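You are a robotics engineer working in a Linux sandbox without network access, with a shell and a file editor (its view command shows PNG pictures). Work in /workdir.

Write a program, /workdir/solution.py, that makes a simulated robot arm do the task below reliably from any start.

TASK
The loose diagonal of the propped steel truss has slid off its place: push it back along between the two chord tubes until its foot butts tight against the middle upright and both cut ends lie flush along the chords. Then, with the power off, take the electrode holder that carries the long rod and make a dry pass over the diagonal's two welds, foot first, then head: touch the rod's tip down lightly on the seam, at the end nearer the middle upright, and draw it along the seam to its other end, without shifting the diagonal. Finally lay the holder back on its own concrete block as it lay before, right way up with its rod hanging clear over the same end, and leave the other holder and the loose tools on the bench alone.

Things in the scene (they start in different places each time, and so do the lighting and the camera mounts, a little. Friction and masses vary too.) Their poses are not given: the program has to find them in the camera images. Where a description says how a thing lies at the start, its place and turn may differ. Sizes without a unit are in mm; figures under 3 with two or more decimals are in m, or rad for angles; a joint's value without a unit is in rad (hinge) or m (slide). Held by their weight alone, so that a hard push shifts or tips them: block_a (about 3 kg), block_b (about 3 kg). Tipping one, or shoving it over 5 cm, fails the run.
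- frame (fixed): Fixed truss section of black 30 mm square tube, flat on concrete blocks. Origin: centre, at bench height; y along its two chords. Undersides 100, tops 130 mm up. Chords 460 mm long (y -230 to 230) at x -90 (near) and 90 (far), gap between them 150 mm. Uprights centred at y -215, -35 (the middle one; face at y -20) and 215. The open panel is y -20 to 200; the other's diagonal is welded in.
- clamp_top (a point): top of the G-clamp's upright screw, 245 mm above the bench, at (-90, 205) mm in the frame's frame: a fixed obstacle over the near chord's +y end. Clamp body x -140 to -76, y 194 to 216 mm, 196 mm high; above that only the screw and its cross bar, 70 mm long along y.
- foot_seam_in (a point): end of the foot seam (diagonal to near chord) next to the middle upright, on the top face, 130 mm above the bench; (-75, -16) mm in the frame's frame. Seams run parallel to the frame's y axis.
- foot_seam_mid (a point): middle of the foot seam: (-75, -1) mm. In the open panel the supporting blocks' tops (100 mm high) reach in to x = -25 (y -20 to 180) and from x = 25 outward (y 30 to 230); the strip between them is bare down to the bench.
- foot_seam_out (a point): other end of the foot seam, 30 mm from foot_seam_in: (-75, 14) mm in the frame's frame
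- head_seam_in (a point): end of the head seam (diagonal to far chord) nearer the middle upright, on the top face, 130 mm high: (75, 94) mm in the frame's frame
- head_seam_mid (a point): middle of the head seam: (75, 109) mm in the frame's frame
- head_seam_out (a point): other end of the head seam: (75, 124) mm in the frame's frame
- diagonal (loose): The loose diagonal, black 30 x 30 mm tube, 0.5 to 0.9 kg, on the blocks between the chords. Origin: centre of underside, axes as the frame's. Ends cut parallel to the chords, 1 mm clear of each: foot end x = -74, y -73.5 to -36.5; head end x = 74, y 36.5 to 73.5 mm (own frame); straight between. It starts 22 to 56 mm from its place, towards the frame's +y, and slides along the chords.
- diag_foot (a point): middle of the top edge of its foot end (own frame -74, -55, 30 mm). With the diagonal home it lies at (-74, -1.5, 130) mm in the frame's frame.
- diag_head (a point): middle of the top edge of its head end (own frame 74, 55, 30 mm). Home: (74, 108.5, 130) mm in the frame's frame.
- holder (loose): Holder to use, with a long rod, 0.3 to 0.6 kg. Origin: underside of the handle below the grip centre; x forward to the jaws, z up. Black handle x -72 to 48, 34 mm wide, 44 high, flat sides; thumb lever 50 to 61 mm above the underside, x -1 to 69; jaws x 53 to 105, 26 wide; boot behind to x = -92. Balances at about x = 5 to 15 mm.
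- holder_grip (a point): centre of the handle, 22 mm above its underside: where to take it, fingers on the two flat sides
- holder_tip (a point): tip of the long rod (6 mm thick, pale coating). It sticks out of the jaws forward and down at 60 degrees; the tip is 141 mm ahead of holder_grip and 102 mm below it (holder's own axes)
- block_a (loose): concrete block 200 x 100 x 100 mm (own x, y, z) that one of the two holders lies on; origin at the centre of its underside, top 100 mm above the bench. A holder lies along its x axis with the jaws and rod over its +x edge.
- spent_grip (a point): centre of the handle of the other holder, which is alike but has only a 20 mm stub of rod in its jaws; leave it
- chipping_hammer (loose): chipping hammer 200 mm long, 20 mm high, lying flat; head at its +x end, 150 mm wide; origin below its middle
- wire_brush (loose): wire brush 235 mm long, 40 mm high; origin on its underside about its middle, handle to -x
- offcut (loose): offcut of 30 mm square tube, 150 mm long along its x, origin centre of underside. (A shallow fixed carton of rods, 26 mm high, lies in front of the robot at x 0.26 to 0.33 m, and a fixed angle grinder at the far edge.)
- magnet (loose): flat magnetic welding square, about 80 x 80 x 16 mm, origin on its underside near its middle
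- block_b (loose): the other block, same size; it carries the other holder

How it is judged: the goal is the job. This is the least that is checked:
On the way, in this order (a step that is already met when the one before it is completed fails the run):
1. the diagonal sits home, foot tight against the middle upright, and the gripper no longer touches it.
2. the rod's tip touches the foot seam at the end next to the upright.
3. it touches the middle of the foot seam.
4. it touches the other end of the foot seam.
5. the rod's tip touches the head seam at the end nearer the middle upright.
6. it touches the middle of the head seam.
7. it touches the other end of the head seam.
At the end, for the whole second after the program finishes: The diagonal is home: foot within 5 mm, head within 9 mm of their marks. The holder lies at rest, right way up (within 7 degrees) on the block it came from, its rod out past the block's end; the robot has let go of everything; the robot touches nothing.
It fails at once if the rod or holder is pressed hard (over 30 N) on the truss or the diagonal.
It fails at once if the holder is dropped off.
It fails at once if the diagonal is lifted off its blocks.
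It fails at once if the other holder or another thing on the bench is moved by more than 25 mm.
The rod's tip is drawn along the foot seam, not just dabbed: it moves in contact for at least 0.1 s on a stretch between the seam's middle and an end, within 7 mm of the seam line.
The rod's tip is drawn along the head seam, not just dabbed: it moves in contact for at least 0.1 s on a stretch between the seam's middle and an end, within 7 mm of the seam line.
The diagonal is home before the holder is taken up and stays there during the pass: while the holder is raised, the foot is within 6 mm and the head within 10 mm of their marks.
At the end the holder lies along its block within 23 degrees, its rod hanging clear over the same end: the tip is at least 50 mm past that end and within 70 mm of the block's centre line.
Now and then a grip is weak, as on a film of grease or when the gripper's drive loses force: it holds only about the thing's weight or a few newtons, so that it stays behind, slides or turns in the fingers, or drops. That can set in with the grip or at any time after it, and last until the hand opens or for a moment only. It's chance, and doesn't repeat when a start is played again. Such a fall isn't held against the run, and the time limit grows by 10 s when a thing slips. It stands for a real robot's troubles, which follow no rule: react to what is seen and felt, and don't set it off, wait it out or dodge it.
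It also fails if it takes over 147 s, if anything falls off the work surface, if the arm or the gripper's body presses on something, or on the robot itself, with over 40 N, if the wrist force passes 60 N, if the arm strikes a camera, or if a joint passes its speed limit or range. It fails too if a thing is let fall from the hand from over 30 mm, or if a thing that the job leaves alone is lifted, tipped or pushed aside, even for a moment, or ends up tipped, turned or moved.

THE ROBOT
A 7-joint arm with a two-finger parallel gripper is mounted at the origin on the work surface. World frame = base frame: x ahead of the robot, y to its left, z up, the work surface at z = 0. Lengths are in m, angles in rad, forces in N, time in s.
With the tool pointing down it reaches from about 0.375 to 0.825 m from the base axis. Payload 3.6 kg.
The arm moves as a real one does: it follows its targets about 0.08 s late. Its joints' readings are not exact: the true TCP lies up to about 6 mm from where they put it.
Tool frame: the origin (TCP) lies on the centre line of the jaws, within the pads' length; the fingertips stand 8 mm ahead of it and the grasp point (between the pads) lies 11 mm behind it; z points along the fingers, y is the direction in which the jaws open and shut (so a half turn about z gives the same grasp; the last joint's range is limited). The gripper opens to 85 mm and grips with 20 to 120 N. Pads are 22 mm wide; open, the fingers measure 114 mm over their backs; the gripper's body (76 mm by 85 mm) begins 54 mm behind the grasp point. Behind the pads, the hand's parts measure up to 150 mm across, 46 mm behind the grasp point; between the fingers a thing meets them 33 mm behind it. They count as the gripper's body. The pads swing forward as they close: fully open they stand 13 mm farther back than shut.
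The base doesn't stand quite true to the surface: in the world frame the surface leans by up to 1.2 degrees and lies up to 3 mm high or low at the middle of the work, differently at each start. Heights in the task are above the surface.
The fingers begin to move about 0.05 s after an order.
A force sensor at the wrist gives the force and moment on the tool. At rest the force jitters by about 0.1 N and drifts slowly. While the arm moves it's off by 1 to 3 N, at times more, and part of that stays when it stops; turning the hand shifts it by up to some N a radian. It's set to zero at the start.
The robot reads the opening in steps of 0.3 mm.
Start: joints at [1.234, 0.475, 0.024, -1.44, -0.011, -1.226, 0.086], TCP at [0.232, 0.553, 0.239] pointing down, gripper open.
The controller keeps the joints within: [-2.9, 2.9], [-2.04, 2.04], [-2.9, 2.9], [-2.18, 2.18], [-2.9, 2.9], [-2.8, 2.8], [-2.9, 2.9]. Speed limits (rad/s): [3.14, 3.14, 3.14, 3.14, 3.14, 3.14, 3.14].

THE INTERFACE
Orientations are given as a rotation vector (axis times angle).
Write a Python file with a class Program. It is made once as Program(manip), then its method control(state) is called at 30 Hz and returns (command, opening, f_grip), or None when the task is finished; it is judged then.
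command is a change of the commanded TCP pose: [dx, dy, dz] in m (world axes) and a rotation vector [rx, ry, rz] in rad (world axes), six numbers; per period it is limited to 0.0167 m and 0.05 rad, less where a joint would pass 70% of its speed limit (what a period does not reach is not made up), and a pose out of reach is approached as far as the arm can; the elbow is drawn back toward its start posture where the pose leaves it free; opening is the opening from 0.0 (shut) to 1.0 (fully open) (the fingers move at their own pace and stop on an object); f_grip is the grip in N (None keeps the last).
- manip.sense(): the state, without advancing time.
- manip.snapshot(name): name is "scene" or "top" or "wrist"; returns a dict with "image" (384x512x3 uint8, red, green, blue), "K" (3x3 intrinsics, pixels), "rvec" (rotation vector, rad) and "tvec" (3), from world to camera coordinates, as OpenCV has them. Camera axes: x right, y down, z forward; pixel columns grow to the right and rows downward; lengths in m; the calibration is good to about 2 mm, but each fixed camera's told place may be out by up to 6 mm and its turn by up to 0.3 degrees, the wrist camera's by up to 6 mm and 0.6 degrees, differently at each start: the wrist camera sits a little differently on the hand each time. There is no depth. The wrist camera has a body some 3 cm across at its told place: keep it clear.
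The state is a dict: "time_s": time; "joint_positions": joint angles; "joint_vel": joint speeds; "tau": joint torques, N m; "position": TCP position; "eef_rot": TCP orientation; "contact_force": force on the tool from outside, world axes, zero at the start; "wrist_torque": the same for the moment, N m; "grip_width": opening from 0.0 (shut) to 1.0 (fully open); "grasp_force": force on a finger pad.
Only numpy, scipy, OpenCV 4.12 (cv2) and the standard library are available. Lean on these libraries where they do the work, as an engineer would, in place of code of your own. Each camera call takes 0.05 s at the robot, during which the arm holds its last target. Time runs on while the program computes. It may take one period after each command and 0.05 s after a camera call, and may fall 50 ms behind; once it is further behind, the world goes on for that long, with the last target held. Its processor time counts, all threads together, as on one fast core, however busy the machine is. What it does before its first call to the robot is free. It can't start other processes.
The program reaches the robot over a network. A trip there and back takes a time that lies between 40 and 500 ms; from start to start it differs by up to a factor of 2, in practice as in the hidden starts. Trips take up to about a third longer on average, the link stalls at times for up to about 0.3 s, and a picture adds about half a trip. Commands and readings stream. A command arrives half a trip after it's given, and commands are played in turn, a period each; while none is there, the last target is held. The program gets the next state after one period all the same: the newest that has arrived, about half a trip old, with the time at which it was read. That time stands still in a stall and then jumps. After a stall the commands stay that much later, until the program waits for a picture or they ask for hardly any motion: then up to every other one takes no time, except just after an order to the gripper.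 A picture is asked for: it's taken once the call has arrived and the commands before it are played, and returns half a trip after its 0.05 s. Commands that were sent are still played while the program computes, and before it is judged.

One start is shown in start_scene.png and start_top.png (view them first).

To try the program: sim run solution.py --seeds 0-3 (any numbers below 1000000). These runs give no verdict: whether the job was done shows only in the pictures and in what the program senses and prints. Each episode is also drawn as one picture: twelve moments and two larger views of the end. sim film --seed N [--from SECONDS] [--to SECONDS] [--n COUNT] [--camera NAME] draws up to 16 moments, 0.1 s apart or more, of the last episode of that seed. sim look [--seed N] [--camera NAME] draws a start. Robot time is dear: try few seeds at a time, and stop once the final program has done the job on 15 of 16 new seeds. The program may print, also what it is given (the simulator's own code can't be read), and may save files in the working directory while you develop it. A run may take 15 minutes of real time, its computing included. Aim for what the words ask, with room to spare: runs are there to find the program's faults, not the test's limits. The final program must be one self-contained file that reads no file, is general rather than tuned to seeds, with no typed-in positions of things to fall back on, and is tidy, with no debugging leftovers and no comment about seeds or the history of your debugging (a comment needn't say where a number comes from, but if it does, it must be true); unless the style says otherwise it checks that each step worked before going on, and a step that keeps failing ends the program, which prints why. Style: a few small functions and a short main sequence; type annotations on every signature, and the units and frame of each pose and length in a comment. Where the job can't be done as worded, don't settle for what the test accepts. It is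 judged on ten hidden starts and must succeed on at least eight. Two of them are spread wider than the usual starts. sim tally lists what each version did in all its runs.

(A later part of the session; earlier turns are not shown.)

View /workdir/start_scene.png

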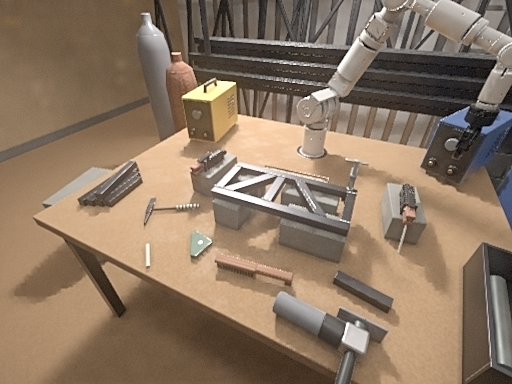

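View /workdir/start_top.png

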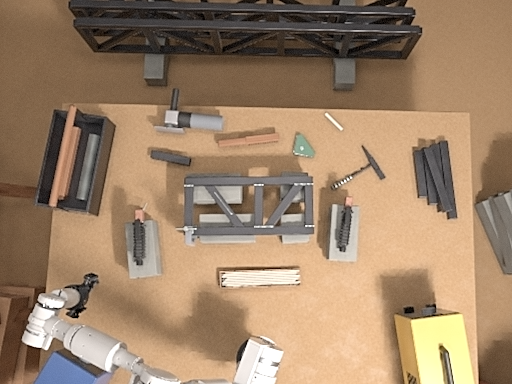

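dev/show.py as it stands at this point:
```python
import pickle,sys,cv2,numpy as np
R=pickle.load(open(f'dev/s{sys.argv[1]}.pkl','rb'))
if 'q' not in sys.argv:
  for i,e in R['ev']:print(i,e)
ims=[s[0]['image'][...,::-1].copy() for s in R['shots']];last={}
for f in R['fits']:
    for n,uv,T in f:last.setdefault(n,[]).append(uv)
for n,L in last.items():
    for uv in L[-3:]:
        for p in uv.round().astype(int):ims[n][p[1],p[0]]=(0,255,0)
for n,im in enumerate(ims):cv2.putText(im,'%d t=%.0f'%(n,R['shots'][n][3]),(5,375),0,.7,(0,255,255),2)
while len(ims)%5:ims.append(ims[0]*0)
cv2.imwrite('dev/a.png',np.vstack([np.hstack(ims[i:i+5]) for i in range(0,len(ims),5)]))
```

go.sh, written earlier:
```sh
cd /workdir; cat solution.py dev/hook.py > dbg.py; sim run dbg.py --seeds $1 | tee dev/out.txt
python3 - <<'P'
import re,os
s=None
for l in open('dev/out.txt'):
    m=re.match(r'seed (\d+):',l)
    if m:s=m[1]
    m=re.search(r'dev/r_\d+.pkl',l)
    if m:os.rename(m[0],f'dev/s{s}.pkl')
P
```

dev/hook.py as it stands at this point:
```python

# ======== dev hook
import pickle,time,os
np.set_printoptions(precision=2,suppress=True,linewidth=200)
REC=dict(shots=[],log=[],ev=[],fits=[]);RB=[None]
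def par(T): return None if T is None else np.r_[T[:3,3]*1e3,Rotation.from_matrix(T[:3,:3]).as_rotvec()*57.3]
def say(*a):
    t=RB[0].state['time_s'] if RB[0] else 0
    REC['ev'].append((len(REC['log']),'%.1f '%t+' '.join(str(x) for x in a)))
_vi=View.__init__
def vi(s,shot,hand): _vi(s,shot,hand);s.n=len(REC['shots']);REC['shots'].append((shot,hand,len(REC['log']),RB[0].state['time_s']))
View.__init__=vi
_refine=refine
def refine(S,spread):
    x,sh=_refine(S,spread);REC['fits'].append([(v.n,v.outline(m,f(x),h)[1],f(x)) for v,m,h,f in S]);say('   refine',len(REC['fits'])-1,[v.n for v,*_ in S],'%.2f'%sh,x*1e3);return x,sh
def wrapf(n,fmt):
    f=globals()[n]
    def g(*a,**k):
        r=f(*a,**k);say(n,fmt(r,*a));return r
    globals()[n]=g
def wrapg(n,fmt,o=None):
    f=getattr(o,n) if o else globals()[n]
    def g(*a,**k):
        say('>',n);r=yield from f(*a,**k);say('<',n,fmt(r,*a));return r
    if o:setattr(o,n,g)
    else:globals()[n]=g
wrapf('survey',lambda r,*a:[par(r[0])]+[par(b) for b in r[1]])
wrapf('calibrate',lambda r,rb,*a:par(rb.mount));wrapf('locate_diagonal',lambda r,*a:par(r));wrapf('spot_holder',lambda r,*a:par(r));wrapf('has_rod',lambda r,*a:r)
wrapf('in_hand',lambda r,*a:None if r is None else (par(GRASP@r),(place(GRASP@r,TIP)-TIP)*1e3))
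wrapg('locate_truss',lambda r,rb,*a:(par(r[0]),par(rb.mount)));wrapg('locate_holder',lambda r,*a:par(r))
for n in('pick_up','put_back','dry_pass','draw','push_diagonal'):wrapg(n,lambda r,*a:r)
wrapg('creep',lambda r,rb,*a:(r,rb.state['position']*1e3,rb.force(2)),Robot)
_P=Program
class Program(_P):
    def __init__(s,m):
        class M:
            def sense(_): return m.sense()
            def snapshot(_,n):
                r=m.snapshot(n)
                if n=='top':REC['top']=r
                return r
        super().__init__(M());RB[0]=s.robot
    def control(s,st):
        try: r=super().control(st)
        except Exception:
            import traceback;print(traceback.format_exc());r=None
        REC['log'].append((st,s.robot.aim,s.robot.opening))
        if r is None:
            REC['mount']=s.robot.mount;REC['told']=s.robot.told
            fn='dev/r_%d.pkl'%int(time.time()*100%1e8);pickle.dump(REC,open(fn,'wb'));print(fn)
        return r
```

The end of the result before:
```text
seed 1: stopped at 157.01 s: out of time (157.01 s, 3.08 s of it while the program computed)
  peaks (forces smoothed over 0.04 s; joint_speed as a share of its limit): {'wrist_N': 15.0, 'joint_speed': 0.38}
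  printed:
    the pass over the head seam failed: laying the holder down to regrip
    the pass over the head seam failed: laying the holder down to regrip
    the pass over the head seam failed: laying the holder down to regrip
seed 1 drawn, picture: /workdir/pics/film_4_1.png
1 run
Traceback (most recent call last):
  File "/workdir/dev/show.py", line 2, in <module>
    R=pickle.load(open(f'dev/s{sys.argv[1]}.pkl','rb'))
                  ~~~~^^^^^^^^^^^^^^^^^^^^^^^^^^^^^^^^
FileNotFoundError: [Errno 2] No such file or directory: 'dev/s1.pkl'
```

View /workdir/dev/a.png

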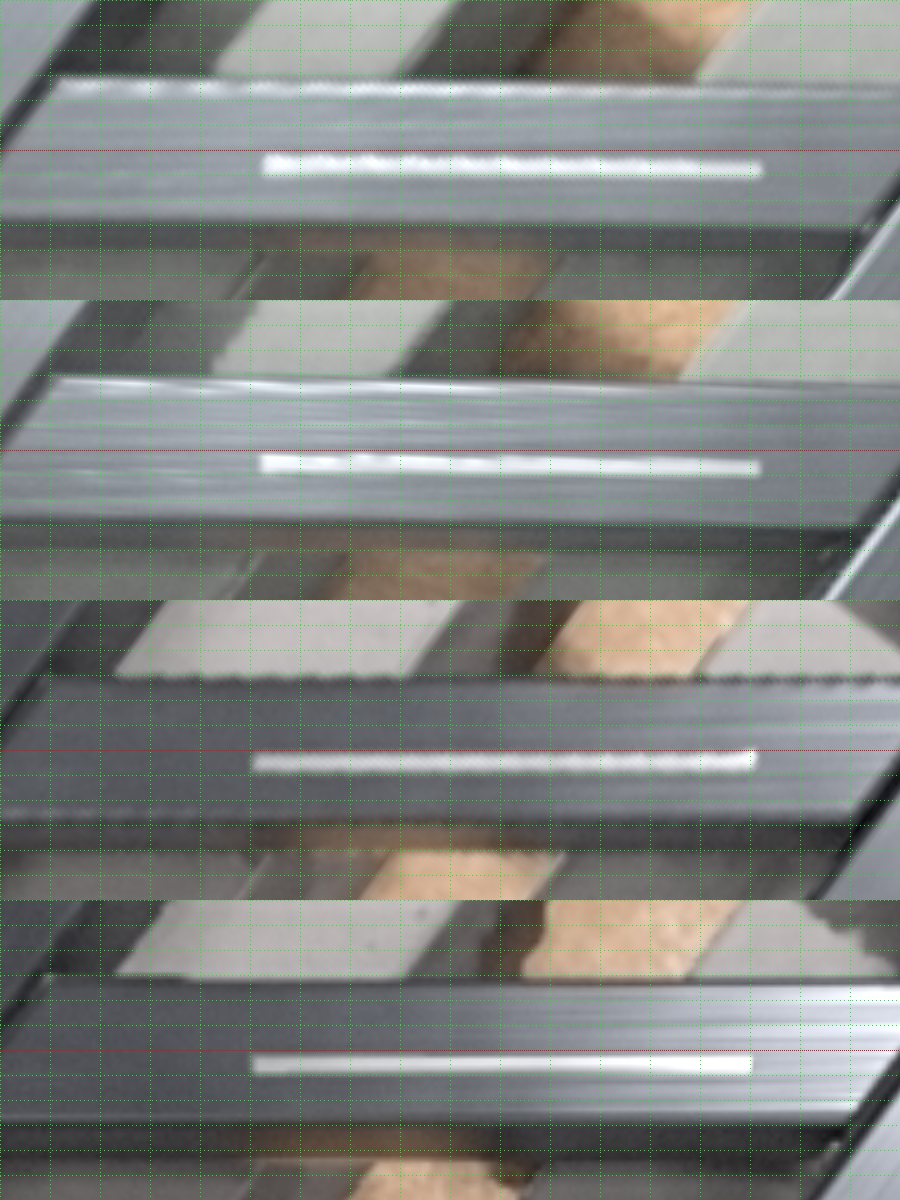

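```bash
cd /workdir; python3 - <<'E'
s=open('dev/hook.py').read()
s=s.replace("        if r is None:\n","""        if STOP and any('< dry_pass False' in e for _,e in REC['ev'][-2:]): r=None
        if r is None or (st['time_s']>144 and not REC.get('late')):
            REC['late']=1
""").replace("REC=dict(","STOP=1\nREC=dict(")
open('dev/hook.py','w').write(s)
E
bash dev/go.sh 1; python3 dev/show.py 1
```

View /workdir/dev/a.png

```text
seed 1: ran (86.96 s, 1.79 s of it while the program computed)
  peaks (forces smoothed over 0.04 s; joint_speed as a share of its limit): {'wrist_N': 22.18, 'joint_speed': 0.38}
  printed:
    the pass over the head seam failed: laying the holder down to regrip
    dev/r_22382492.pkl
seed 1 drawn, picture: /workdir/pics/film_5_1.png
1 run
0 0.3 survey [array([620., -40.,   0.,   0.,   0.,  12.]), array([316., 408.,   0.,   0.,   0.,   3.]), array([ 352., -324.,    0.,    0.,    0.,    9.])]
70 3.8    refine 0 [0] 0.96 [ 0.35 -0.05 -0.33]
70 3.8 calibrate [  71.52   -1.58 -133.56  -12.3   -12.33   89.34]
70 3.8    refine 1 [0] 0.90 [ 0.17 -0.2  -2.48  0.    0.13  4.02]
70 3.8 spot_holder [344.46 403.29  97.52  -0.     0.01   4.56]
70 3.8 has_rod True
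70 3.8 > locate_truss
212 9.7    refine 2 [1] 0.75 [-1.58 -0.44 -1.89  3.77  1.3   6.37]
212 9.7    refine 3 [1, 1, 2, 2] 0.91 [-0.38 -1.1   0.28 -0.11 14.45 -9.12  0.01  0.01  0.    3.51 -0.46 -2.01]
212 9.7 < locate_truss (array([627.47, -46.11,  -1.61,   0.11,   0.92,  11.51]), array([  71.45,   -1.91, -133.59,  -12.43,  -12.17,   89.48]))
212 9.7    refine 4 [2] 0.96 [ 0.   -0.1   0.01 -0.   -0.   -7.51]
212 9.7 locate_diagonal [ 0.   36.9   0.01 -0.   -0.    0.24]
212 9.7 > push_diagonal
269 12.9 > creep
319 14.6 < creep (False, array([602.9 ,  83.82, 117.37]), array([-3.8 ,  1.19, -0.08]))
319 14.6 > creep
455 19.2 < creep (False, array([611.6 ,  41.01, 118.52]), array([-12.33,   2.5 ,   1.81]))
455 19.2 > creep
605 24.1 < creep (False, array([612.12,  37.62, 118.4 ]), array([-17.59,   9.92,  11.02]))
647 25.6 < push_diagonal None
661 26.0    refine 5 [4] 0.91 [-0.    0.21 -0.01  0.    0.   -6.65]
661 26.0 locate_diagonal [-0.01  0.21 -0.01  0.    0.    0.95]
661 26.0 > locate_holder
748 29.4    refine 6 [5] 0.87 [ 0.06  0.37  1.62  0.08 -0.96 -2.93]
748 29.4 spot_holder [344.54 403.    99.14   0.01  -0.05   4.4 ]
748 29.4 has_rod True
771 30.9    refine 7 [5, 6] 0.81 [-0.48 -0.33 -0.38 -4.22  7.99  1.12]
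771 30.9 < locate_holder [344.09 402.63  98.75  -0.25   0.4    4.46]
771 30.9 > pick_up
878 35.6    refine 8 [8] 0.82 [  1.35  -0.06  -2.92   1.28 -28.13   0.59]
878 35.6 in_hand (array([ 4.21, -0.06, -5.91,  0.07, -3.61,  0.04]), array([8.97, 0.13, 3.13]))
878 35.6 < pick_up False
878 35.6 > put_back
884 36.5    refine 9 [9] 0.71 [ 0.8   0.02 -2.43 -1.16 -1.15 -1.87]
884 36.5 in_hand (array([ 2.13,  0.02, -1.77, -0.07, -0.07, -0.11]), array([ 2.23, -0.34, -1.6 ]))
899 37.5    refine 10 [10] 0.74 [ 0.03  0.12  0.11  2.62 -2.95  0.78]
899 37.5 in_hand (array([ 1.36,  0.12,  0.78,  0.15, -0.17,  0.04]), array([1.6 , 0.44, 1.19]))
924 39.5 > creep
1010 42.4 < creep (True, array([355.61, 403.62, 119.58]), array([-2.83, -0.77, -2.09]))
1063 44.2 < put_back None
1063 44.2 > locate_holder
1086 45.0    refine 11 [12] 0.90 [ 0.56 -0.23 -0.51  0.02 -1.27  3.05]
1086 45.0 spot_holder [344.61 403.11  98.24  -0.25   0.33   4.63]
1086 45.0 has_rod True
1109 46.4    refine 12 [12, 13] 0.84 [-0.02 -0.11  0.59 -0.24  2.58  0.57]
1109 46.4 < locate_holder [344.6  403.    98.82  -0.27   0.48   4.67]
1109 46.4 > pick_up
1217 51.1    refine 13 [15] 0.74 [-0.53  0.22  1.46  6.81  8.59  2.74]
1217 51.1 in_hand (array([ 1.7 ,  0.22,  1.33,  0.39, -0.17,  0.16]), array([1.94, 1.15, 1.76]))
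1217 51.1 < pick_up True
1388 57.4 > dry_pass
1420 58.4    refine 14 [16] 0.81 [-0.21  0.12  1.08 -0.18  3.38  1.71]
1420 58.4 in_hand (array([ 2.03,  0.12,  0.95, -0.01, -0.47,  0.1 ]), array([2.68, 0.35, 2.11]))
1420 58.4    refine 15 [16] 0.89 [ 0.74 -0.01  0.32 -0.    0.    0.  ]
1444 60.5 > creep
1540 63.7 < creep (True, array([ 588.51, -206.35,  226.65]), array([ 1.26,  0.71, -3.99]))
1540 63.7 > draw
1727 70.0 < draw True
1743 70.5    refine 16 [18] 0.77 [-0.12  0.17  0.17  1.91  2.17 -0.95]
1743 70.5 in_hand (array([ 2.13,  0.17,  0.04,  0.11, -0.54, -0.05]), array([2.88, 0.19, 1.38]))
1743 70.5 < dry_pass True
1743 70.5 > dry_pass
1782 72.5    refine 17 [19] 0.75 [-0.18  0.12  0.29  1.08  2.84  0.05]
1782 72.5 in_hand (array([ 2.07,  0.12,  0.16,  0.06, -0.5 ,  0.  ]), array([2.76, 0.21, 1.4 ]))
1782 72.5    refine 18 [19] 0.91 [ 0.29  0.29 -0.21 -0.    0.   -0.  ]
1806 74.4 > creep
1914 78.0 < creep (True, array([712.59, -67.61, 224.15]), array([ 1.14,  0.78, -3.71]))
1914 78.0 > draw
2107 84.4 < draw False
2123 84.9 < dry_pass False
```

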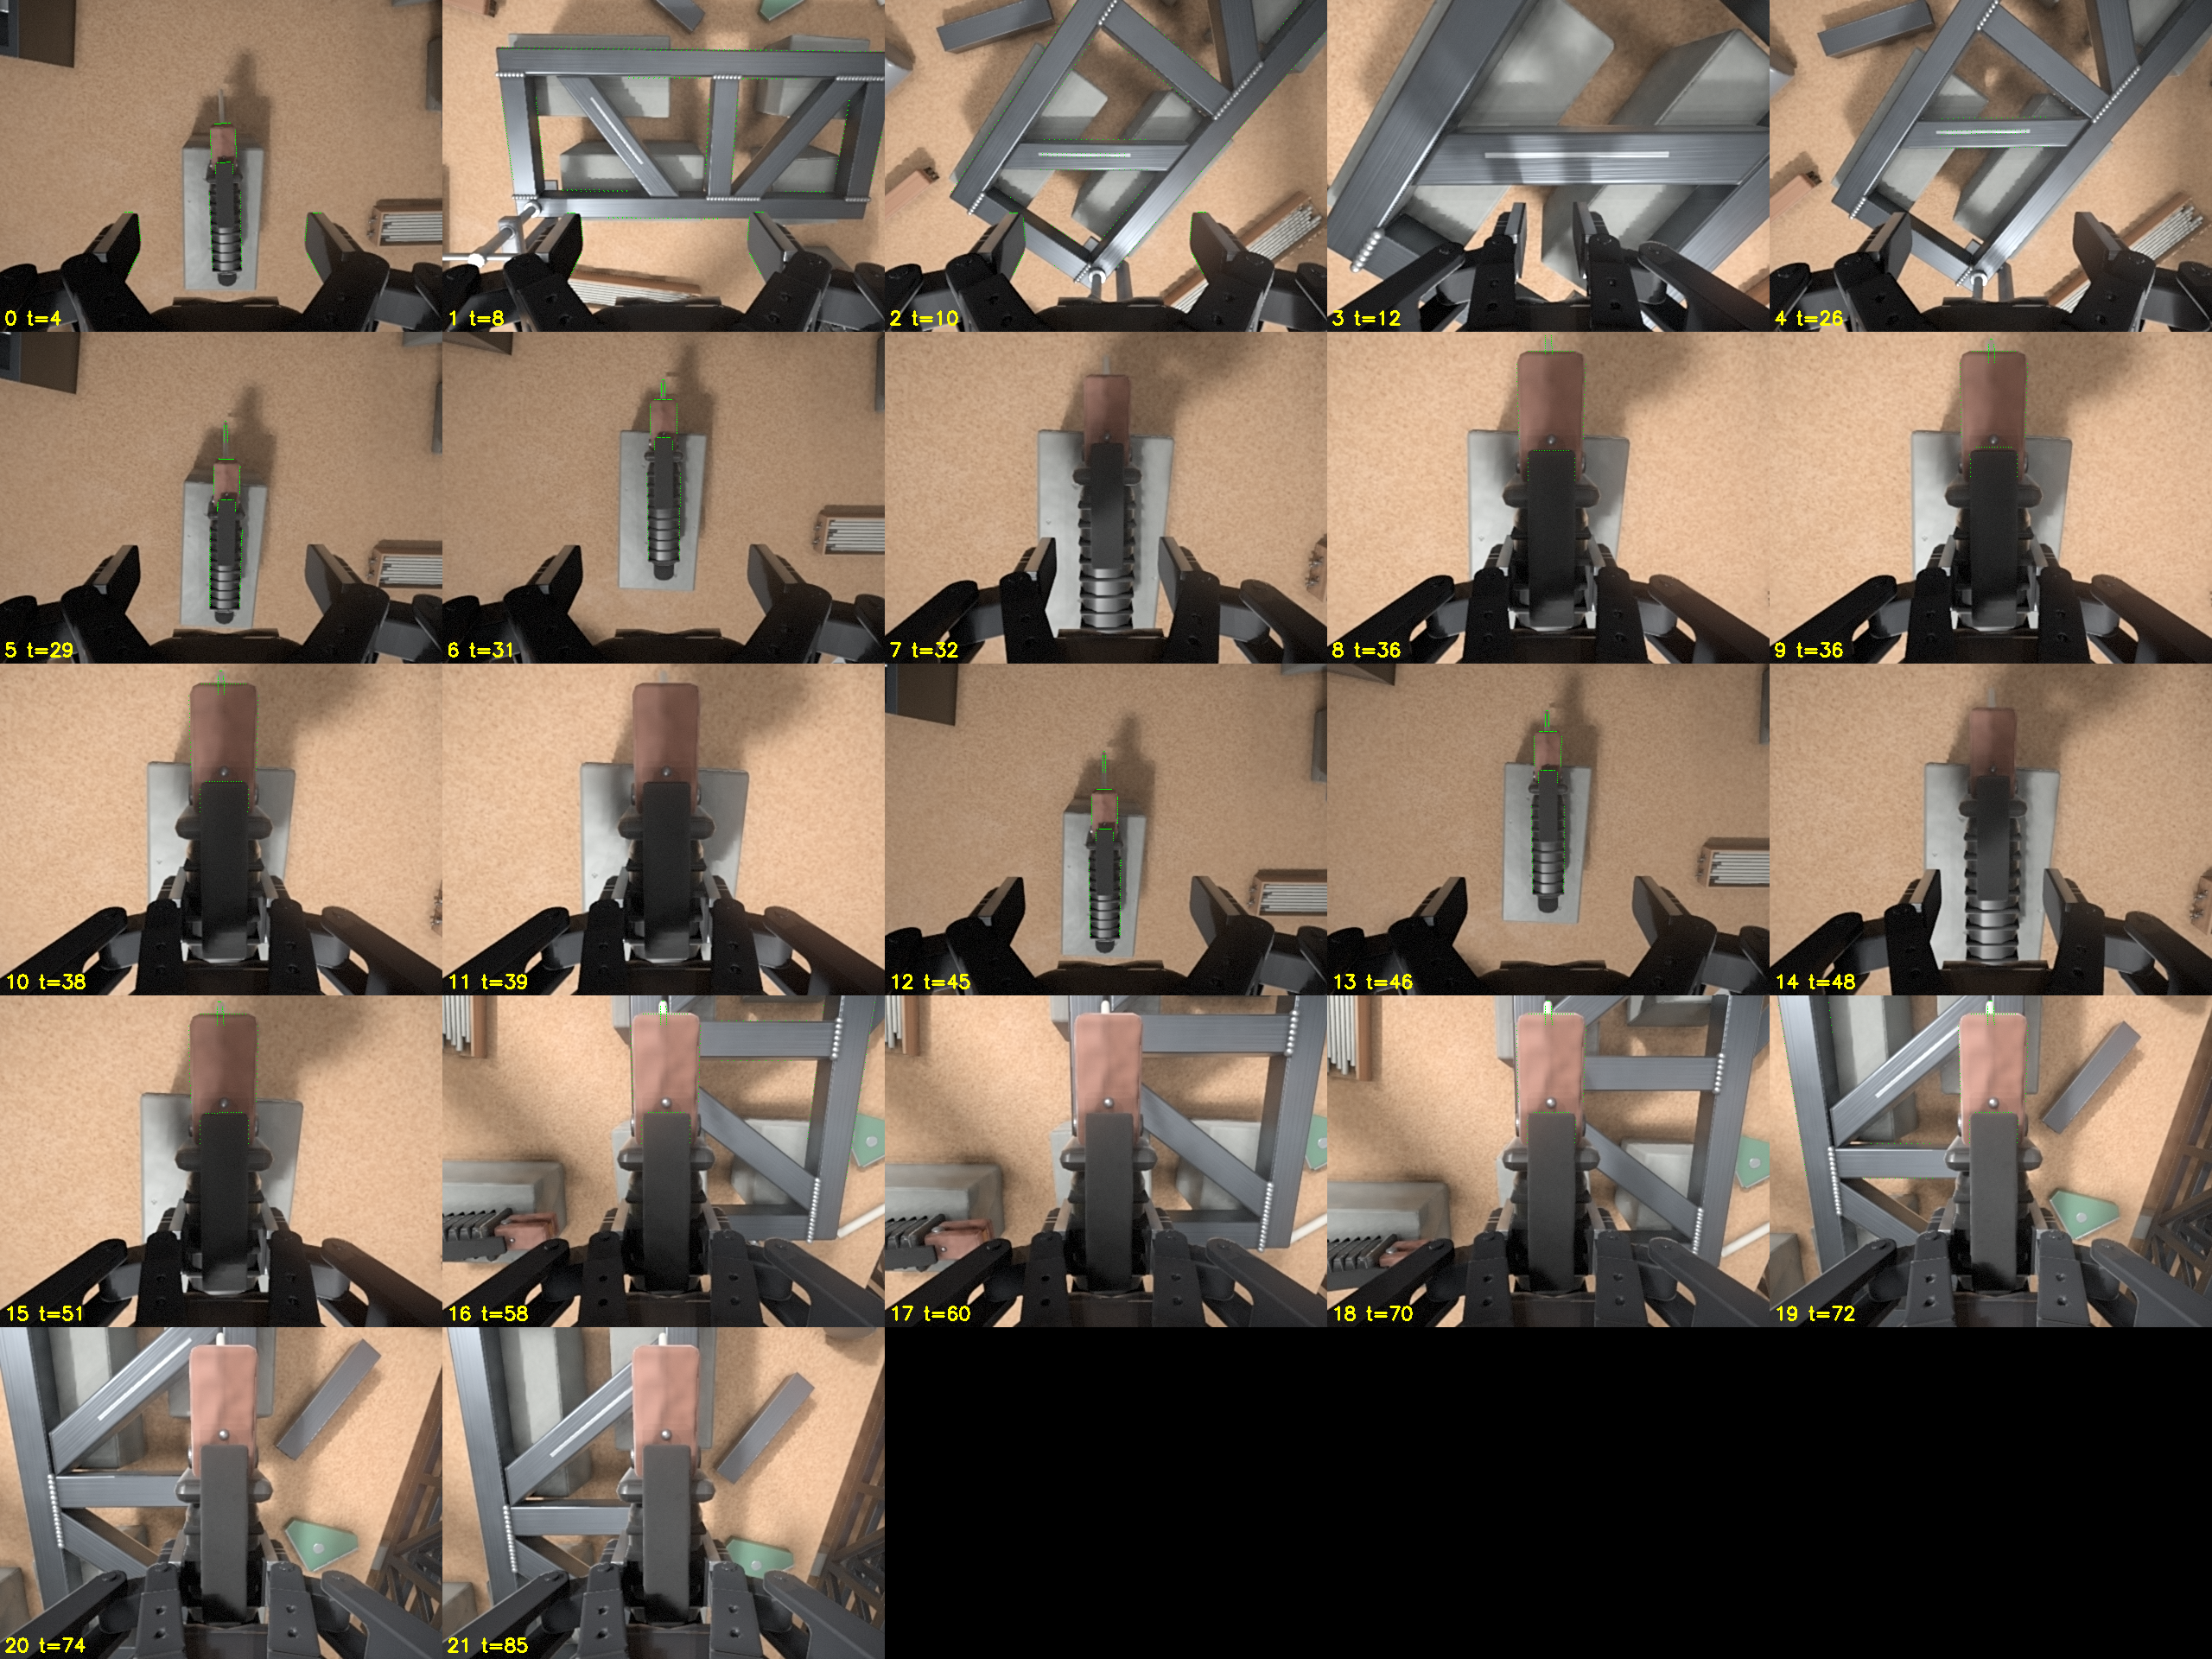

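```bash
cd /workdir; cat > dev/tr.py <<'E'
import pickle,sys,numpy as np,re
from scipy.spatial.transform import Rotation as Rot
np.set_printoptions(precision=2,suppress=True,linewidth=200)
R=pickle.load(open(f'dev/s{sys.argv[1]}.pkl','rb'))
T=np.eye(4)
e=[e for i,e in R['ev'] if '< locate_truss' in e][0];v=np.array([float(x) for x in re.findall(r'-?\d+\.\d*',e.split('array')[1])]);M=Rot.from_rotvec(v[3:]/57.3).as_matrix()
for a in sys.argv[2:]:
  for i in range(*map(int,a.split(':'))):
    st,aim,op=R['log'][i];print(i,'%.2f'%st['time_s'],(aim[:3,3]*1e3-v[:3])@M,(st['position']*1e3-v[:3])@M,st['contact_force']@M,st['wrist_torque']@M,'%.3f %.0f'%(st['grip_width'],st['grasp_force']))
  print()
E
python3 dev/tr.py 1 320:620:10 1480:1740:6 1880:2120:6 830:880:4 990:1030:3
```

```text
320 14.66 [  0.54 132.48 119.01] [ -0.04 132.63 118.45] [-3.29  1.95 -0.22] [-0.02 -0.01 -0.06] 0.299 0
330 15.00 [  0.54 128.48 119.01] [ -0.19 132.62 117.74] [-3.2   1.75 -0.05] [-0.02 -0.   -0.04] 0.299 0
340 15.32 [  0.54 124.48 119.01] [  0.05 129.44 118.85] [-3.15  1.79 -0.42] [ 0.   -0.   -0.04] 0.299 0
350 15.59 [  0.54 120.48 119.01] [  0.15 126.24 119.26] [-3.45  1.88 -0.35] [-0.   -0.01 -0.04] 0.299 0
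360 15.98 [  0.54 116.48 119.  ] [  0.08 122.6  119.3 ] [-3.45  4.34  0.73] [ 0.39  0.02 -0.05] 0.299 1
370 16.32 [  0.54 112.49 119.  ] [ -0.03 117.76 119.26] [-2.95  4.08  0.27] [ 0.35 -0.03 -0.04] 0.299 1
380 16.62 [  0.54 108.49 119.  ] [ -0.14 113.94 119.18] [-3.16  3.98  0.29] [ 0.35 -0.03 -0.05] 0.299 1
390 16.94 [  0.54 104.49 119.  ] [ -0.27 110.12 119.1 ] [-3.13  3.92  0.63] [ 0.36 -0.04 -0.05] 0.299 1
400 17.32 [  0.54 100.49 119.  ] [ -0.65 105.62 119.02] [-3.25  3.73 -0.78] [ 0.34 -0.   -0.04] 0.299 1
410 17.64 [  0.54  96.89 119.  ] [ -0.76 101.74 119.61] [-3.99  3.62 -1.82] [ 0.29  0.11 -0.03] 0.299 1
420 17.98 [  0.54  92.89 119.  ] [ -0.63  97.68 119.8 ] [-5.87  3.69 -3.1 ] [ 0.29  0.52 -0.01] 0.299 1
430 18.32 [  0.54  89.29 119.  ] [ -0.38  93.75 119.9 ] [-8.88  4.47 -1.05] [0.45 1.05 0.02] 0.299 3
440 18.59 [  0.54  89.29 119.  ] [ -0.19  90.61 119.89] [-9.65  4.85 -0.29] [0.49 1.14 0.02] 0.299 3
450 18.97 [  0.54  89.29 119.  ] [ -0.06  88.95 119.84] [-11.13   4.94   1.26] [0.58 1.42 0.04] 0.299 4
460 19.29 [  0.54  88.89 119.  ] [ -0.05  88.94 119.83] [-11.51   5.14   2.05] [0.6  1.46 0.03] 0.299 4
470 19.62 [  0.54  88.29 119.  ] [ -0.03  88.93 119.8 ] [-12.32   5.62   3.36] [0.68 1.57 0.04] 0.299 4
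480 20.00 [  0.54  87.63 119.  ] [ -0.02  88.89 119.77] [-12.85   7.04   5.3 ] [0.93 1.64 0.08] 0.299 5
490 20.26 [  0.54  87.03 119.  ] [ -0.01  88.86 119.75] [-13.37   7.84   6.75] [1.1  1.69 0.1 ] 0.299 5
500 20.66 [  0.54  86.36 119.  ] [ -0.    88.79 119.71] [-14.01   8.72   8.55] [1.31 1.76 0.13] 0.299 6
510 21.00 [  0.54  85.69 119.  ] [ -0.02  88.74 119.7 ] [-14.01   9.91  10.03] [1.49 1.72 0.14] 0.299 7
520 21.32 [  0.54  85.09 119.  ] [ -0.01  88.65 119.68] [-14.6   10.98  10.45] [1.68 1.85 0.17] 0.299 7
530 21.62 [  0.54  84.49 119.  ] [  0.01  88.63 119.69] [-14.93  11.93  11.05] [1.81 1.88 0.19] 0.299 8
540 22.00 [  0.54  83.83 119.  ] [  0.02  88.55 119.68] [-15.16  12.8   11.76] [2.03 1.95 0.22] 0.299 8
550 22.33 [  0.54  83.29 119.  ] [  0.02  88.47 119.69] [-15.57  13.69  12.11] [2.16 1.98 0.23] 0.299 8
560 22.66 [  0.54  82.63 119.  ] [  0.02  88.4  119.66] [-15.72  14.58  12.89] [2.34 2.01 0.24] 0.299 9
570 22.98 [  0.54  81.96 119.  ] [ -0.02  87.84 119.69] [-15.66  14.56  12.16] [2.33 2.04 0.23] 0.299 9
580 23.33 [  0.54  81.29 119.  ] [ -0.17  86.43 119.72] [-15.14  13.59  11.01] [2.1  1.92 0.21] 0.299 8
590 23.65 [  0.54  81.29 119.  ] [ -0.22  85.55 119.74] [-15.39  12.93   9.8 ] [1.99 1.96 0.19] 0.299 8
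600 23.98 [  0.54  81.29 119.  ] [ -0.22  85.53 119.73] [-15.4   13.54  10.49] [2.07 2.01 0.2 ] 0.299 8
610 24.33 [  0.54  87.84 119.  ] [ -0.21  85.52 119.7 ] [-15.79  13.63  10.87] [2.11 2.09 0.2 ] 0.299 8

1480 61.72 [ -73.85 -148.46  231.54] [ -73.82 -148.41  232.35] [ 1.5   0.75 -4.55] [-0.03 -0.03 -0.02] 0.387 100
1486 61.89 [ -73.85 -148.47  231.04] [ -73.82 -148.41  231.94] [ 1.51  0.5  -4.15] [-0.02 -0.04 -0.01] 0.387 100
1492 62.11 [ -73.84 -148.47  230.55] [ -73.82 -148.42  231.44] [ 1.3   0.35 -4.42] [-0.03 -0.03 -0.01] 0.387 100
1498 62.30 [ -73.83 -148.47  230.05] [ -73.81 -148.44  231.01] [ 1.36  0.55 -4.33] [-0.02 -0.04 -0.02] 0.387 100
1504 62.47 [ -73.82 -148.47  229.56] [ -73.79 -148.41  230.64] [ 1.54  0.44 -4.52] [-0.03 -0.03 -0.01] 0.387 100
1510 62.67 [ -73.82 -148.47  229.14] [ -73.78 -148.43  230.19] [ 1.54  0.53 -4.33] [-0.02 -0.03 -0.02] 0.387 100
1516 62.92 [ -73.81 -148.47  228.65] [ -73.77 -148.44  229.65] [ 1.47  0.54 -4.33] [-0.04 -0.03 -0.01] 0.387 100
1522 63.10 [ -73.8  -148.47  228.23] [ -73.78 -148.42  229.28] [ 1.37  0.34 -4.37] [-0.03 -0.03 -0.01] 0.387 100
1528 63.30 [ -73.79 -148.48  227.74] [ -73.78 -148.42  228.54] [ 1.66  0.54 -4.55] [-0.04 -0.03 -0.03] 0.387 100
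1534 63.51 [ -73.79 -148.48  227.24] [ -73.76 -148.43  228.08] [ 1.46  0.45 -4.6 ] [-0.04 -0.04 -0.02] 0.387 100
1540 63.71 [ -73.78 -148.48  226.81] [ -73.74 -148.45  227.65] [ 1.43  0.49 -3.88] [ 0.01 -0.01 -0.01] 0.387 100
1546 63.91 [ -73.78 -148.48  226.76] [ -73.71 -148.56  227.34] [ 1.38  0.46 -2.57] [ 0.11 -0.02 -0.01] 0.387 100
1552 64.12 [ -73.78 -148.48  226.8 ] [ -73.59 -148.44  226.75] [ 2.23  1.05 -2.81] [ 0.27 -0.27 -0.13] 0.387 100
1558 64.25 [ -73.78 -148.48  226.86] [ -73.11 -147.49  226.7 ] [ 2.29  0.83 -0.77] [ 0.54 -0.19 -0.08] 0.387 100
1564 64.47 [ -73.78 -148.48  227.03] [ -72.53 -145.87  226.72] [ 1.81  0.79 -0.93] [ 0.55 -0.2  -0.1 ] 0.387 100
1570 64.67 [ -73.78 -147.58  227.19] [ -73.48 -146.06  226.45] [ 1.51  1.24 -0.4 ] [ 0.69 -0.01 -0.02] 0.387 100
1576 64.89 [ -73.79 -146.24  227.42] [ -74.43 -148.34  226.48] [0.78 0.8  0.84] [0.68 0.26 0.11] 0.387 100
1582 65.11 [ -73.79 -144.9   227.54] [ -74.73 -149.68  226.32] [1.25 0.68 0.13] [ 0.55 -0.04 -0.02] 0.387 100
1588 65.32 [ -73.8  -143.55  227.89] [ -75.08 -150.19  225.77] [2.89 0.23 3.63] [ 0.99 -0.36 -0.2 ] 0.387 101
1594 65.50 [ -73.8  -142.21  228.22] [ -74.07 -147.79  225.7 ] [ 2.88  0.34 -1.6 ] [ 0.32 -0.59 -0.31] 0.387 100
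1600 65.71 [ -73.8  -141.09  228.18] [ -72.92 -143.75  226.63] [ 2.96  0.08 -3.08] [-0.09 -0.31 -0.13] 0.387 100
1606 65.92 [ -73.8  -139.74  228.13] [ -73.81 -142.27  227.63] [ 1.32  0.39 -3.72] [ 0.02 -0.03 -0.02] 0.387 100
1612 66.12 [ -73.8  -138.4   228.03] [ -74.59 -141.91  227.77] [ 0.91  0.2  -4.16] [-0.03 -0.02 -0.01] 0.387 100
1618 66.32 [ -73.8  -137.06  227.9 ] [ -74.4  -139.95  227.83] [ 1.49  0.62 -4.25] [-0.03 -0.03 -0.01] 0.387 100
1624 66.52 [ -73.79 -135.72  227.77] [ -73.98 -138.47  227.81] [ 1.65  0.36 -4.25] [-0.03 -0.04 -0.01] 0.387 100
1630 66.69 [ -73.79 -134.37  227.65] [ -73.83 -137.24  227.75] [ 1.24  0.44 -4.13] [-0.03 -0.03 -0.02] 0.387 100
1636 66.89 [ -73.79 -133.03  227.54] [ -73.73 -136.17  227.66] [ 1.67  0.42 -4.08] [-0.01 -0.04 -0.01] 0.387 100
1642 67.10 [ -73.79 -131.69  227.44] [ -73.65 -134.7   227.56] [ 1.23  0.35 -3.55] [ 0.02 -0.05 -0.02] 0.387 100
1648 67.30 [ -73.79 -130.34  227.38] [ -73.61 -133.33  227.47] [ 1.21  0.26 -3.41] [ 0.03 -0.07 -0.03] 0.387 100
1654 67.47 [ -73.79 -129.    227.33] [ -73.53 -132.1   227.37] [ 1.81  0.32 -3.18] [ 0.03 -0.1  -0.04] 0.387 100
1660 67.64 [ -73.79 -127.88  227.29] [ -73.5  -130.93  227.28] [ 1.4   0.41 -3.22] [ 0.04 -0.12 -0.07] 0.387 100
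1666 67.91 [ -73.79 -126.54  227.27] [ -73.42 -128.97  227.15] [ 1.76 -0.05 -2.99] [ 0.06 -0.11 -0.05] 0.387 100
1672 68.10 [ -73.79 -125.19  227.28] [ -73.59 -127.99  227.17] [ 2.13 -0.16 -2.32] [ 0.08 -0.13 -0.06] 0.387 100
1678 68.32 [ -73.79 -123.85  227.31] [ -73.7  -126.75  227.16] [ 1.99 -0.06 -2.66] [ 0.08 -0.13 -0.08] 0.387 100
1684 68.47 [ -73.79 -122.51  227.33] [ -73.72 -125.65  227.14] [ 2.15 -0.24 -2.29] [ 0.1  -0.15 -0.08] 0.387 100
1690 68.72 [ -73.79 -121.16  227.38] [ -73.75 -124.02  227.14] [ 1.93 -0.57 -2.1 ] [ 0.09 -0.15 -0.08] 0.387 100
1696 68.92 [ -73.79 -119.82  227.43] [ -73.77 -122.66  227.13] [ 1.71 -0.29 -2.1 ] [ 0.09 -0.14 -0.06] 0.387 100
1702 69.12 [ -73.79 -118.48  227.48] [ -73.76 -121.3   227.15] [ 1.98 -0.01 -2.59] [ 0.1  -0.13 -0.06] 0.387 100
1708 69.30 [ -73.79 -118.48  227.51] [ -73.77 -120.05  227.19] [ 1.79 -0.28 -2.43] [ 0.09 -0.11 -0.05] 0.387 100
1714 69.50 [ -73.79 -118.48  227.53] [ -73.76 -118.71  227.24] [ 1.43  0.4  -2.51] [ 0.06 -0.12 -0.05] 0.387 100
1720 69.72 [ -73.79 -118.48  227.53] [ -73.75 -118.27  227.23] [ 1.54  0.29 -2.83] [ 0.12 -0.11 -0.05] 0.387 100
1726 69.92 [ -73.79 -118.48  227.52] [ -73.79 -118.3   227.23] [ 1.64  0.38 -2.83] [ 0.15 -0.11 -0.07] 0.387 100
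1732 70.09 [ -74.   -118.43  240.61] [ -73.79 -118.3   227.24] [ 1.85  0.06 -2.93] [ 0.16 -0.13 -0.08] 0.387 100
1738 70.32 [ -74.11 -118.41  247.52] [ -73.83 -118.33  227.25] [ 1.54  0.66 -3.12] [ 0.18 -0.15 -0.06] 0.387 100

1880 76.83 [ 75.6  -38.25 228.75] [ 75.55 -37.05 230.74] [ 1.51  0.72 -4.26] [-0.03 -0.02 -0.02] 0.387 100
1886 77.04 [ 75.61 -38.26 228.25] [ 75.53 -37.09 230.36] [ 1.47  0.71 -4.21] [-0.03 -0.03 -0.02] 0.387 100
1892 77.24 [ 75.61 -38.26 227.75] [ 75.54 -37.11 230.13] [ 1.31  0.53 -4.34] [-0.03 -0.03 -0.01] 0.387 100
1898 77.41 [ 75.62 -38.26 227.26] [ 75.52 -37.14 229.03] [ 1.3   0.86 -4.57] [-0.03 -0.02 -0.02] 0.387 100
1904 77.63 [ 75.63 -38.26 226.76] [ 75.51 -37.21 227.98] [ 1.35  0.48 -4.29] [-0.04 -0.03 -0.01] 0.387 100
1910 77.85 [ 75.64 -38.26 226.27] [ 75.52 -37.2  227.33] [ 1.44  0.22 -3.95] [-0.02 -0.01 -0.01] 0.387 100
1916 78.05 [ 75.64 -38.26 225.97] [ 75.55 -37.32 226.99] [ 1.13  0.5  -3.23] [ 0.11 -0.01 -0.01] 0.387 100
1922 78.23 [ 75.64 -38.26 225.94] [ 75.51 -37.5  226.66] [ 1.24  0.08 -1.95] [ 0.24 -0.03 -0.01] 0.387 100
1928 78.40 [ 75.64 -38.26 226.02] [ 75.34 -37.62 226.38] [ 1.39  0.4  -0.9 ] [ 0.32 -0.03  0.  ] 0.387 100
1934 78.64 [ 75.64 -38.26 226.18] [ 75.35 -37.64 226.23] [ 1.33 -0.5   0.35] [ 0.3  -0.02 -0.03] 0.387 101
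1940 78.80 [ 75.64 -37.81 226.41] [ 75.37 -37.62 226.21] [ 1.27 -0.73  0.48] [ 0.26 -0.01 -0.01] 0.387 101
1946 79.03 [ 75.63 -36.47 226.66] [ 75.38 -37.41 226.21] [ 1.3  -0.76  0.56] [ 0.34 -0.03 -0.02] 0.387 101
1952 79.22 [ 75.63 -35.13 226.9 ] [ 75.42 -37.16 226.21] [ 0.99 -0.87  0.76] [ 0.26 -0.   -0.01] 0.387 101
1958 79.43 [ 75.62 -33.78 227.18] [ 74.97 -35.68 225.89] [ 1.4  -0.4   1.58] [ 0.45 -0.04 -0.03] 0.387 101
1964 79.62 [ 75.62 -32.44 227.58] [ 74.75 -34.35 225.35] [-0.54 -0.51  3.49] [0.77 0.47 0.23] 0.387 101
1970 79.84 [ 75.61 -31.09 227.96] [ 75.4  -32.47 225.13] [0.45 0.78 3.38] [1.12 0.27 0.14] 0.387 101
1976 80.01 [ 75.6  -29.75 228.36] [ 75.64 -30.51 225.89] [0.3  0.82 1.47] [0.77 0.35 0.17] 0.387 101
1982 80.22 [ 75.6  -28.4  228.52] [ 76.13 -28.58 226.71] [ 1.14  0.75 -2.03] [0.32 0.04 0.02] 0.387 100
1988 80.41 [ 75.6  -27.28 228.47] [ 76.07 -27.87 227.32] [ 1.4   0.69 -4.16] [-0.01 -0.04 -0.02] 0.387 100
1994 80.65 [ 75.61 -26.17 228.34] [ 75.64 -27.85 228.2 ] [ 1.41  0.48 -4.6 ] [-0.04 -0.02 -0.  ] 0.387 100
2000 80.81 [ 75.61 -25.05 228.2 ] [ 75.32 -27.28 228.39] [ 1.35  0.55 -4.3 ] [-0.04 -0.03 -0.01] 0.387 100
2006 81.03 [ 75.61 -23.7  228.03] [ 75.27 -25.78 228.34] [ 1.32  0.38 -4.3 ] [-0.04 -0.03 -0.02] 0.387 100
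2012 81.24 [ 75.61 -22.36 227.88] [ 75.45 -24.23 228.2 ] [ 1.27  0.46 -4.09] [-0.05 -0.04  0.  ] 0.387 100
2018 81.42 [ 75.61 -21.02 227.72] [ 75.49 -22.98 228.05] [ 1.44  0.76 -4.35] [-0.04 -0.04 -0.01] 0.387 100
2024 81.65 [ 75.62 -19.68 227.55] [ 75.5  -21.44 227.87] [ 1.33  0.88 -4.42] [-0.04 -0.03 -0.01] 0.387 100
2030 81.85 [ 75.62 -18.33 227.4 ] [ 75.53 -20.12 227.74] [ 1.8   1.02 -4.52] [-0.04 -0.04 -0.02] 0.387 100
2036 82.04 [ 75.62 -16.99 227.23] [ 75.51 -18.85 227.57] [ 1.4   0.68 -4.4 ] [-0.04 -0.03 -0.02] 0.387 100
2042 82.25 [ 75.62 -15.65 227.07] [ 75.53 -17.43 227.41] [ 1.52  0.65 -4.28] [-0.02 -0.03 -0.01] 0.387 100
2048 82.43 [ 75.63 -14.31 226.93] [ 75.53 -16.37 227.31] [ 1.54  0.81 -3.9 ] [-0.   -0.02 -0.01] 0.387 100
2054 82.62 [ 75.63 -12.96 226.81] [ 75.55 -15.16 227.23] [ 1.17  0.27 -3.42] [ 0.02 -0.03 -0.03] 0.387 100
2060 82.81 [ 75.63 -12.51 226.78] [ 75.51 -14.04 227.12] [ 1.4   0.48 -3.29] [ 0.06 -0.04 -0.01] 0.387 100
2066 83.05 [ 75.63 -11.17 226.72] [ 75.51 -13.05 226.96] [ 1.53  0.35 -3.17] [ 0.12 -0.04 -0.02] 0.387 100
2072 83.22 [ 75.63  -9.83 226.67] [ 75.44 -12.46 226.93] [ 1.53  0.38 -2.68] [ 0.13 -0.03 -0.02] 0.387 100
2078 83.43 [ 75.63  -8.49 226.64] [ 75.18 -12.05 226.79] [ 1.42  0.66 -2.93] [ 0.21 -0.05 -0.02] 0.387 100
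2084 83.61 [ 75.63  -8.26 226.62] [ 75.17 -11.06 226.81] [ 1.27  0.35 -2.32] [ 0.12 -0.01 -0.01] 0.387 100
2090 83.85 [ 75.63  -8.26 226.65] [ 75.51  -8.04 226.71] [ 0.91  0.56 -1.99] [0.25 0.01 0.02] 0.387 100
2096 84.05 [ 75.63  -8.26 226.69] [ 75.78  -6.27 226.6 ] [ 1.57  0.76 -1.62] [ 0.38 -0.04 -0.01] 0.387 100
2102 84.22 [ 75.63  -8.26 226.74] [ 76.06  -5.08 226.6 ] [ 1.09  0.87 -1.81] [0.33 0.05 0.02] 0.387 100
2108 84.45 [ 75.6   -8.25 228.68] [ 76.15  -4.82 226.6 ] [ 1.47  0.9  -2.31] [ 0.32 -0.02 -0.01] 0.387 100
2114 84.62 [ 75.34  -8.2  244.85] [ 76.11  -4.91 226.62] [ 1.58  0.98 -1.66] [0.23 0.   0.03] 0.387 100

830 34.02 [-178.69  495.37  117.15] [-178.49  495.65  127.17] [-2.87 -0.77 -0.54] [-0.02  0.02 -0.01] 0.651 0
834 34.16 [-178.69  495.37  117.15] [-178.54  495.52  119.78] [-2.69 -0.   -0.5 ] [ 0.    0.   -0.02] 0.651 0
838 34.30 [-178.69  495.37  117.15] [-178.46  495.51  116.89] [-2.81 -0.06 -0.09] [-0.03  0.01 -0.02] 0.651 0
842 34.39 [-178.69  495.37  117.15] [-178.56  495.39  116.46] [-2.65 -0.03 -0.15] [-0.02  0.02 -0.01] 0.551 0
846 34.55 [-178.69  495.37  117.15] [-178.27  495.69  116.57] [-2.28  0.62  7.25] [ 0.15  0.11 -0.  ] 0.383 101
850 34.67 [-178.69  495.37  117.15] [-178.27  495.71  116.58] [-2.4   0.98  7.43] [ 0.09  0.16 -0.02] 0.383 101
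854 34.83 [-178.69  495.37  117.26] [-178.27  495.68  116.58] [-1.34  1.45  8.  ] [ 0.16  0.08 -0.01] 0.383 101
858 34.97 [-178.73  495.38  119.83] [-178.28  495.69  116.57] [-1.6   1.3   8.53] [ 0.14  0.13 -0.  ] 0.383 101
862 35.07 [-178.8   495.39  124.65] [-178.26  495.68  116.58] [-1.49  1.27  8.75] [0.12 0.15 0.  ] 0.383 101
866 35.23 [-178.88  495.41  129.47] [-178.27  495.68  116.57] [-2.01  1.17  8.45] [ 0.1   0.19 -0.03] 0.383 101
870 35.36 [-178.92  495.42  132.03] [-178.75  495.26  116.64] [-1.16  0.52 -2.08] [ 0.05 -0.02 -0.09] 0.383 100
874 35.48 [-178.92  495.42  132.15] [-181.05  493.41  117.8 ] [-2.6  -0.43 -4.77] [-0.04  0.08 -0.01] 0.383 100
878 35.62 [-179.    495.36  130.98] [-179.9   494.42  123.88] [-2.43 -0.26 -4.33] [ 0.01 -0.   -0.02] 0.383 100

990 41.73 [-178.37  495.6   117.68] [-178.38  495.57  118.68] [-2.5   0.25 -4.27] [-0.02  0.03 -0.01] 0.383 100
993 41.88 [-178.37  495.6   117.38] [-178.52  495.42  118.08] [-2.43 -0.24 -4.33] [-0.01  0.01 -0.02] 0.383 100
996 41.98 [-178.36  495.6   117.08] [-178.57  495.35  117.79] [-2.49 -0.01 -4.38] [-0.01  0.03 -0.02] 0.383 100
999 42.08 [-178.36  495.6   116.78] [-178.55  495.35  117.55] [-2.55  0.03 -4.27] [-0.01  0.02 -0.02] 0.383 100
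1002 42.18 [-178.35  495.6   116.49] [-178.57  495.35  117.26] [-2.44  0.03 -4.27] [-0.01  0.02 -0.01] 0.383 100
1005 42.26 [-178.35  495.6   116.19] [-178.58  495.33  117.01] [-2.34  0.07 -4.14] [-0.    0.02 -0.02] 0.383 100
1008 42.38 [-178.35  495.59  115.89] [-178.57  495.32  116.68] [-2.38  0.02 -2.96] [-0.01  0.14 -0.01] 0.383 100
1011 42.47 [-178.34  495.59  115.79] [-178.54  495.34  116.63] [-3.41 -0.32 -0.66] [-0.02  0.3  -0.01] 0.383 100
1014 42.58 [-178.34  495.59  115.79] [-178.43  495.41  116.62] [-4.31 -0.7   3.16] [-0.07  0.44 -0.02] 0.383 100
1017 42.67 [-178.34  495.59  115.79] [-178.34  495.46  116.6 ] [-5.47 -1.05  6.57] [-0.13  0.62 -0.02] 0.383 101
1020 42.78 [-178.34  495.59  115.79] [-178.31  495.48  116.57] [-6.13 -1.82  9.44] [-0.2   0.78 -0.02] 0.383 101
1023 42.88 [-178.34  495.59  115.79] [-178.11  495.66  115.84] [-2.41  0.16 -0.54] [-0.01  0.01 -0.03] 0.456 0
1026 42.98 [-178.34  495.59  115.79] [-178.19  495.47  115.46] [-2.29  0.1   0.23] [-0.02  0.02 -0.02] 0.613 0
1029 43.08 [-178.34  495.59  115.79] [-178.29  495.44  115.3 ] [-2.49 -0.04  0.07] [-0.01  0.01 -0.01] 0.651 0
```

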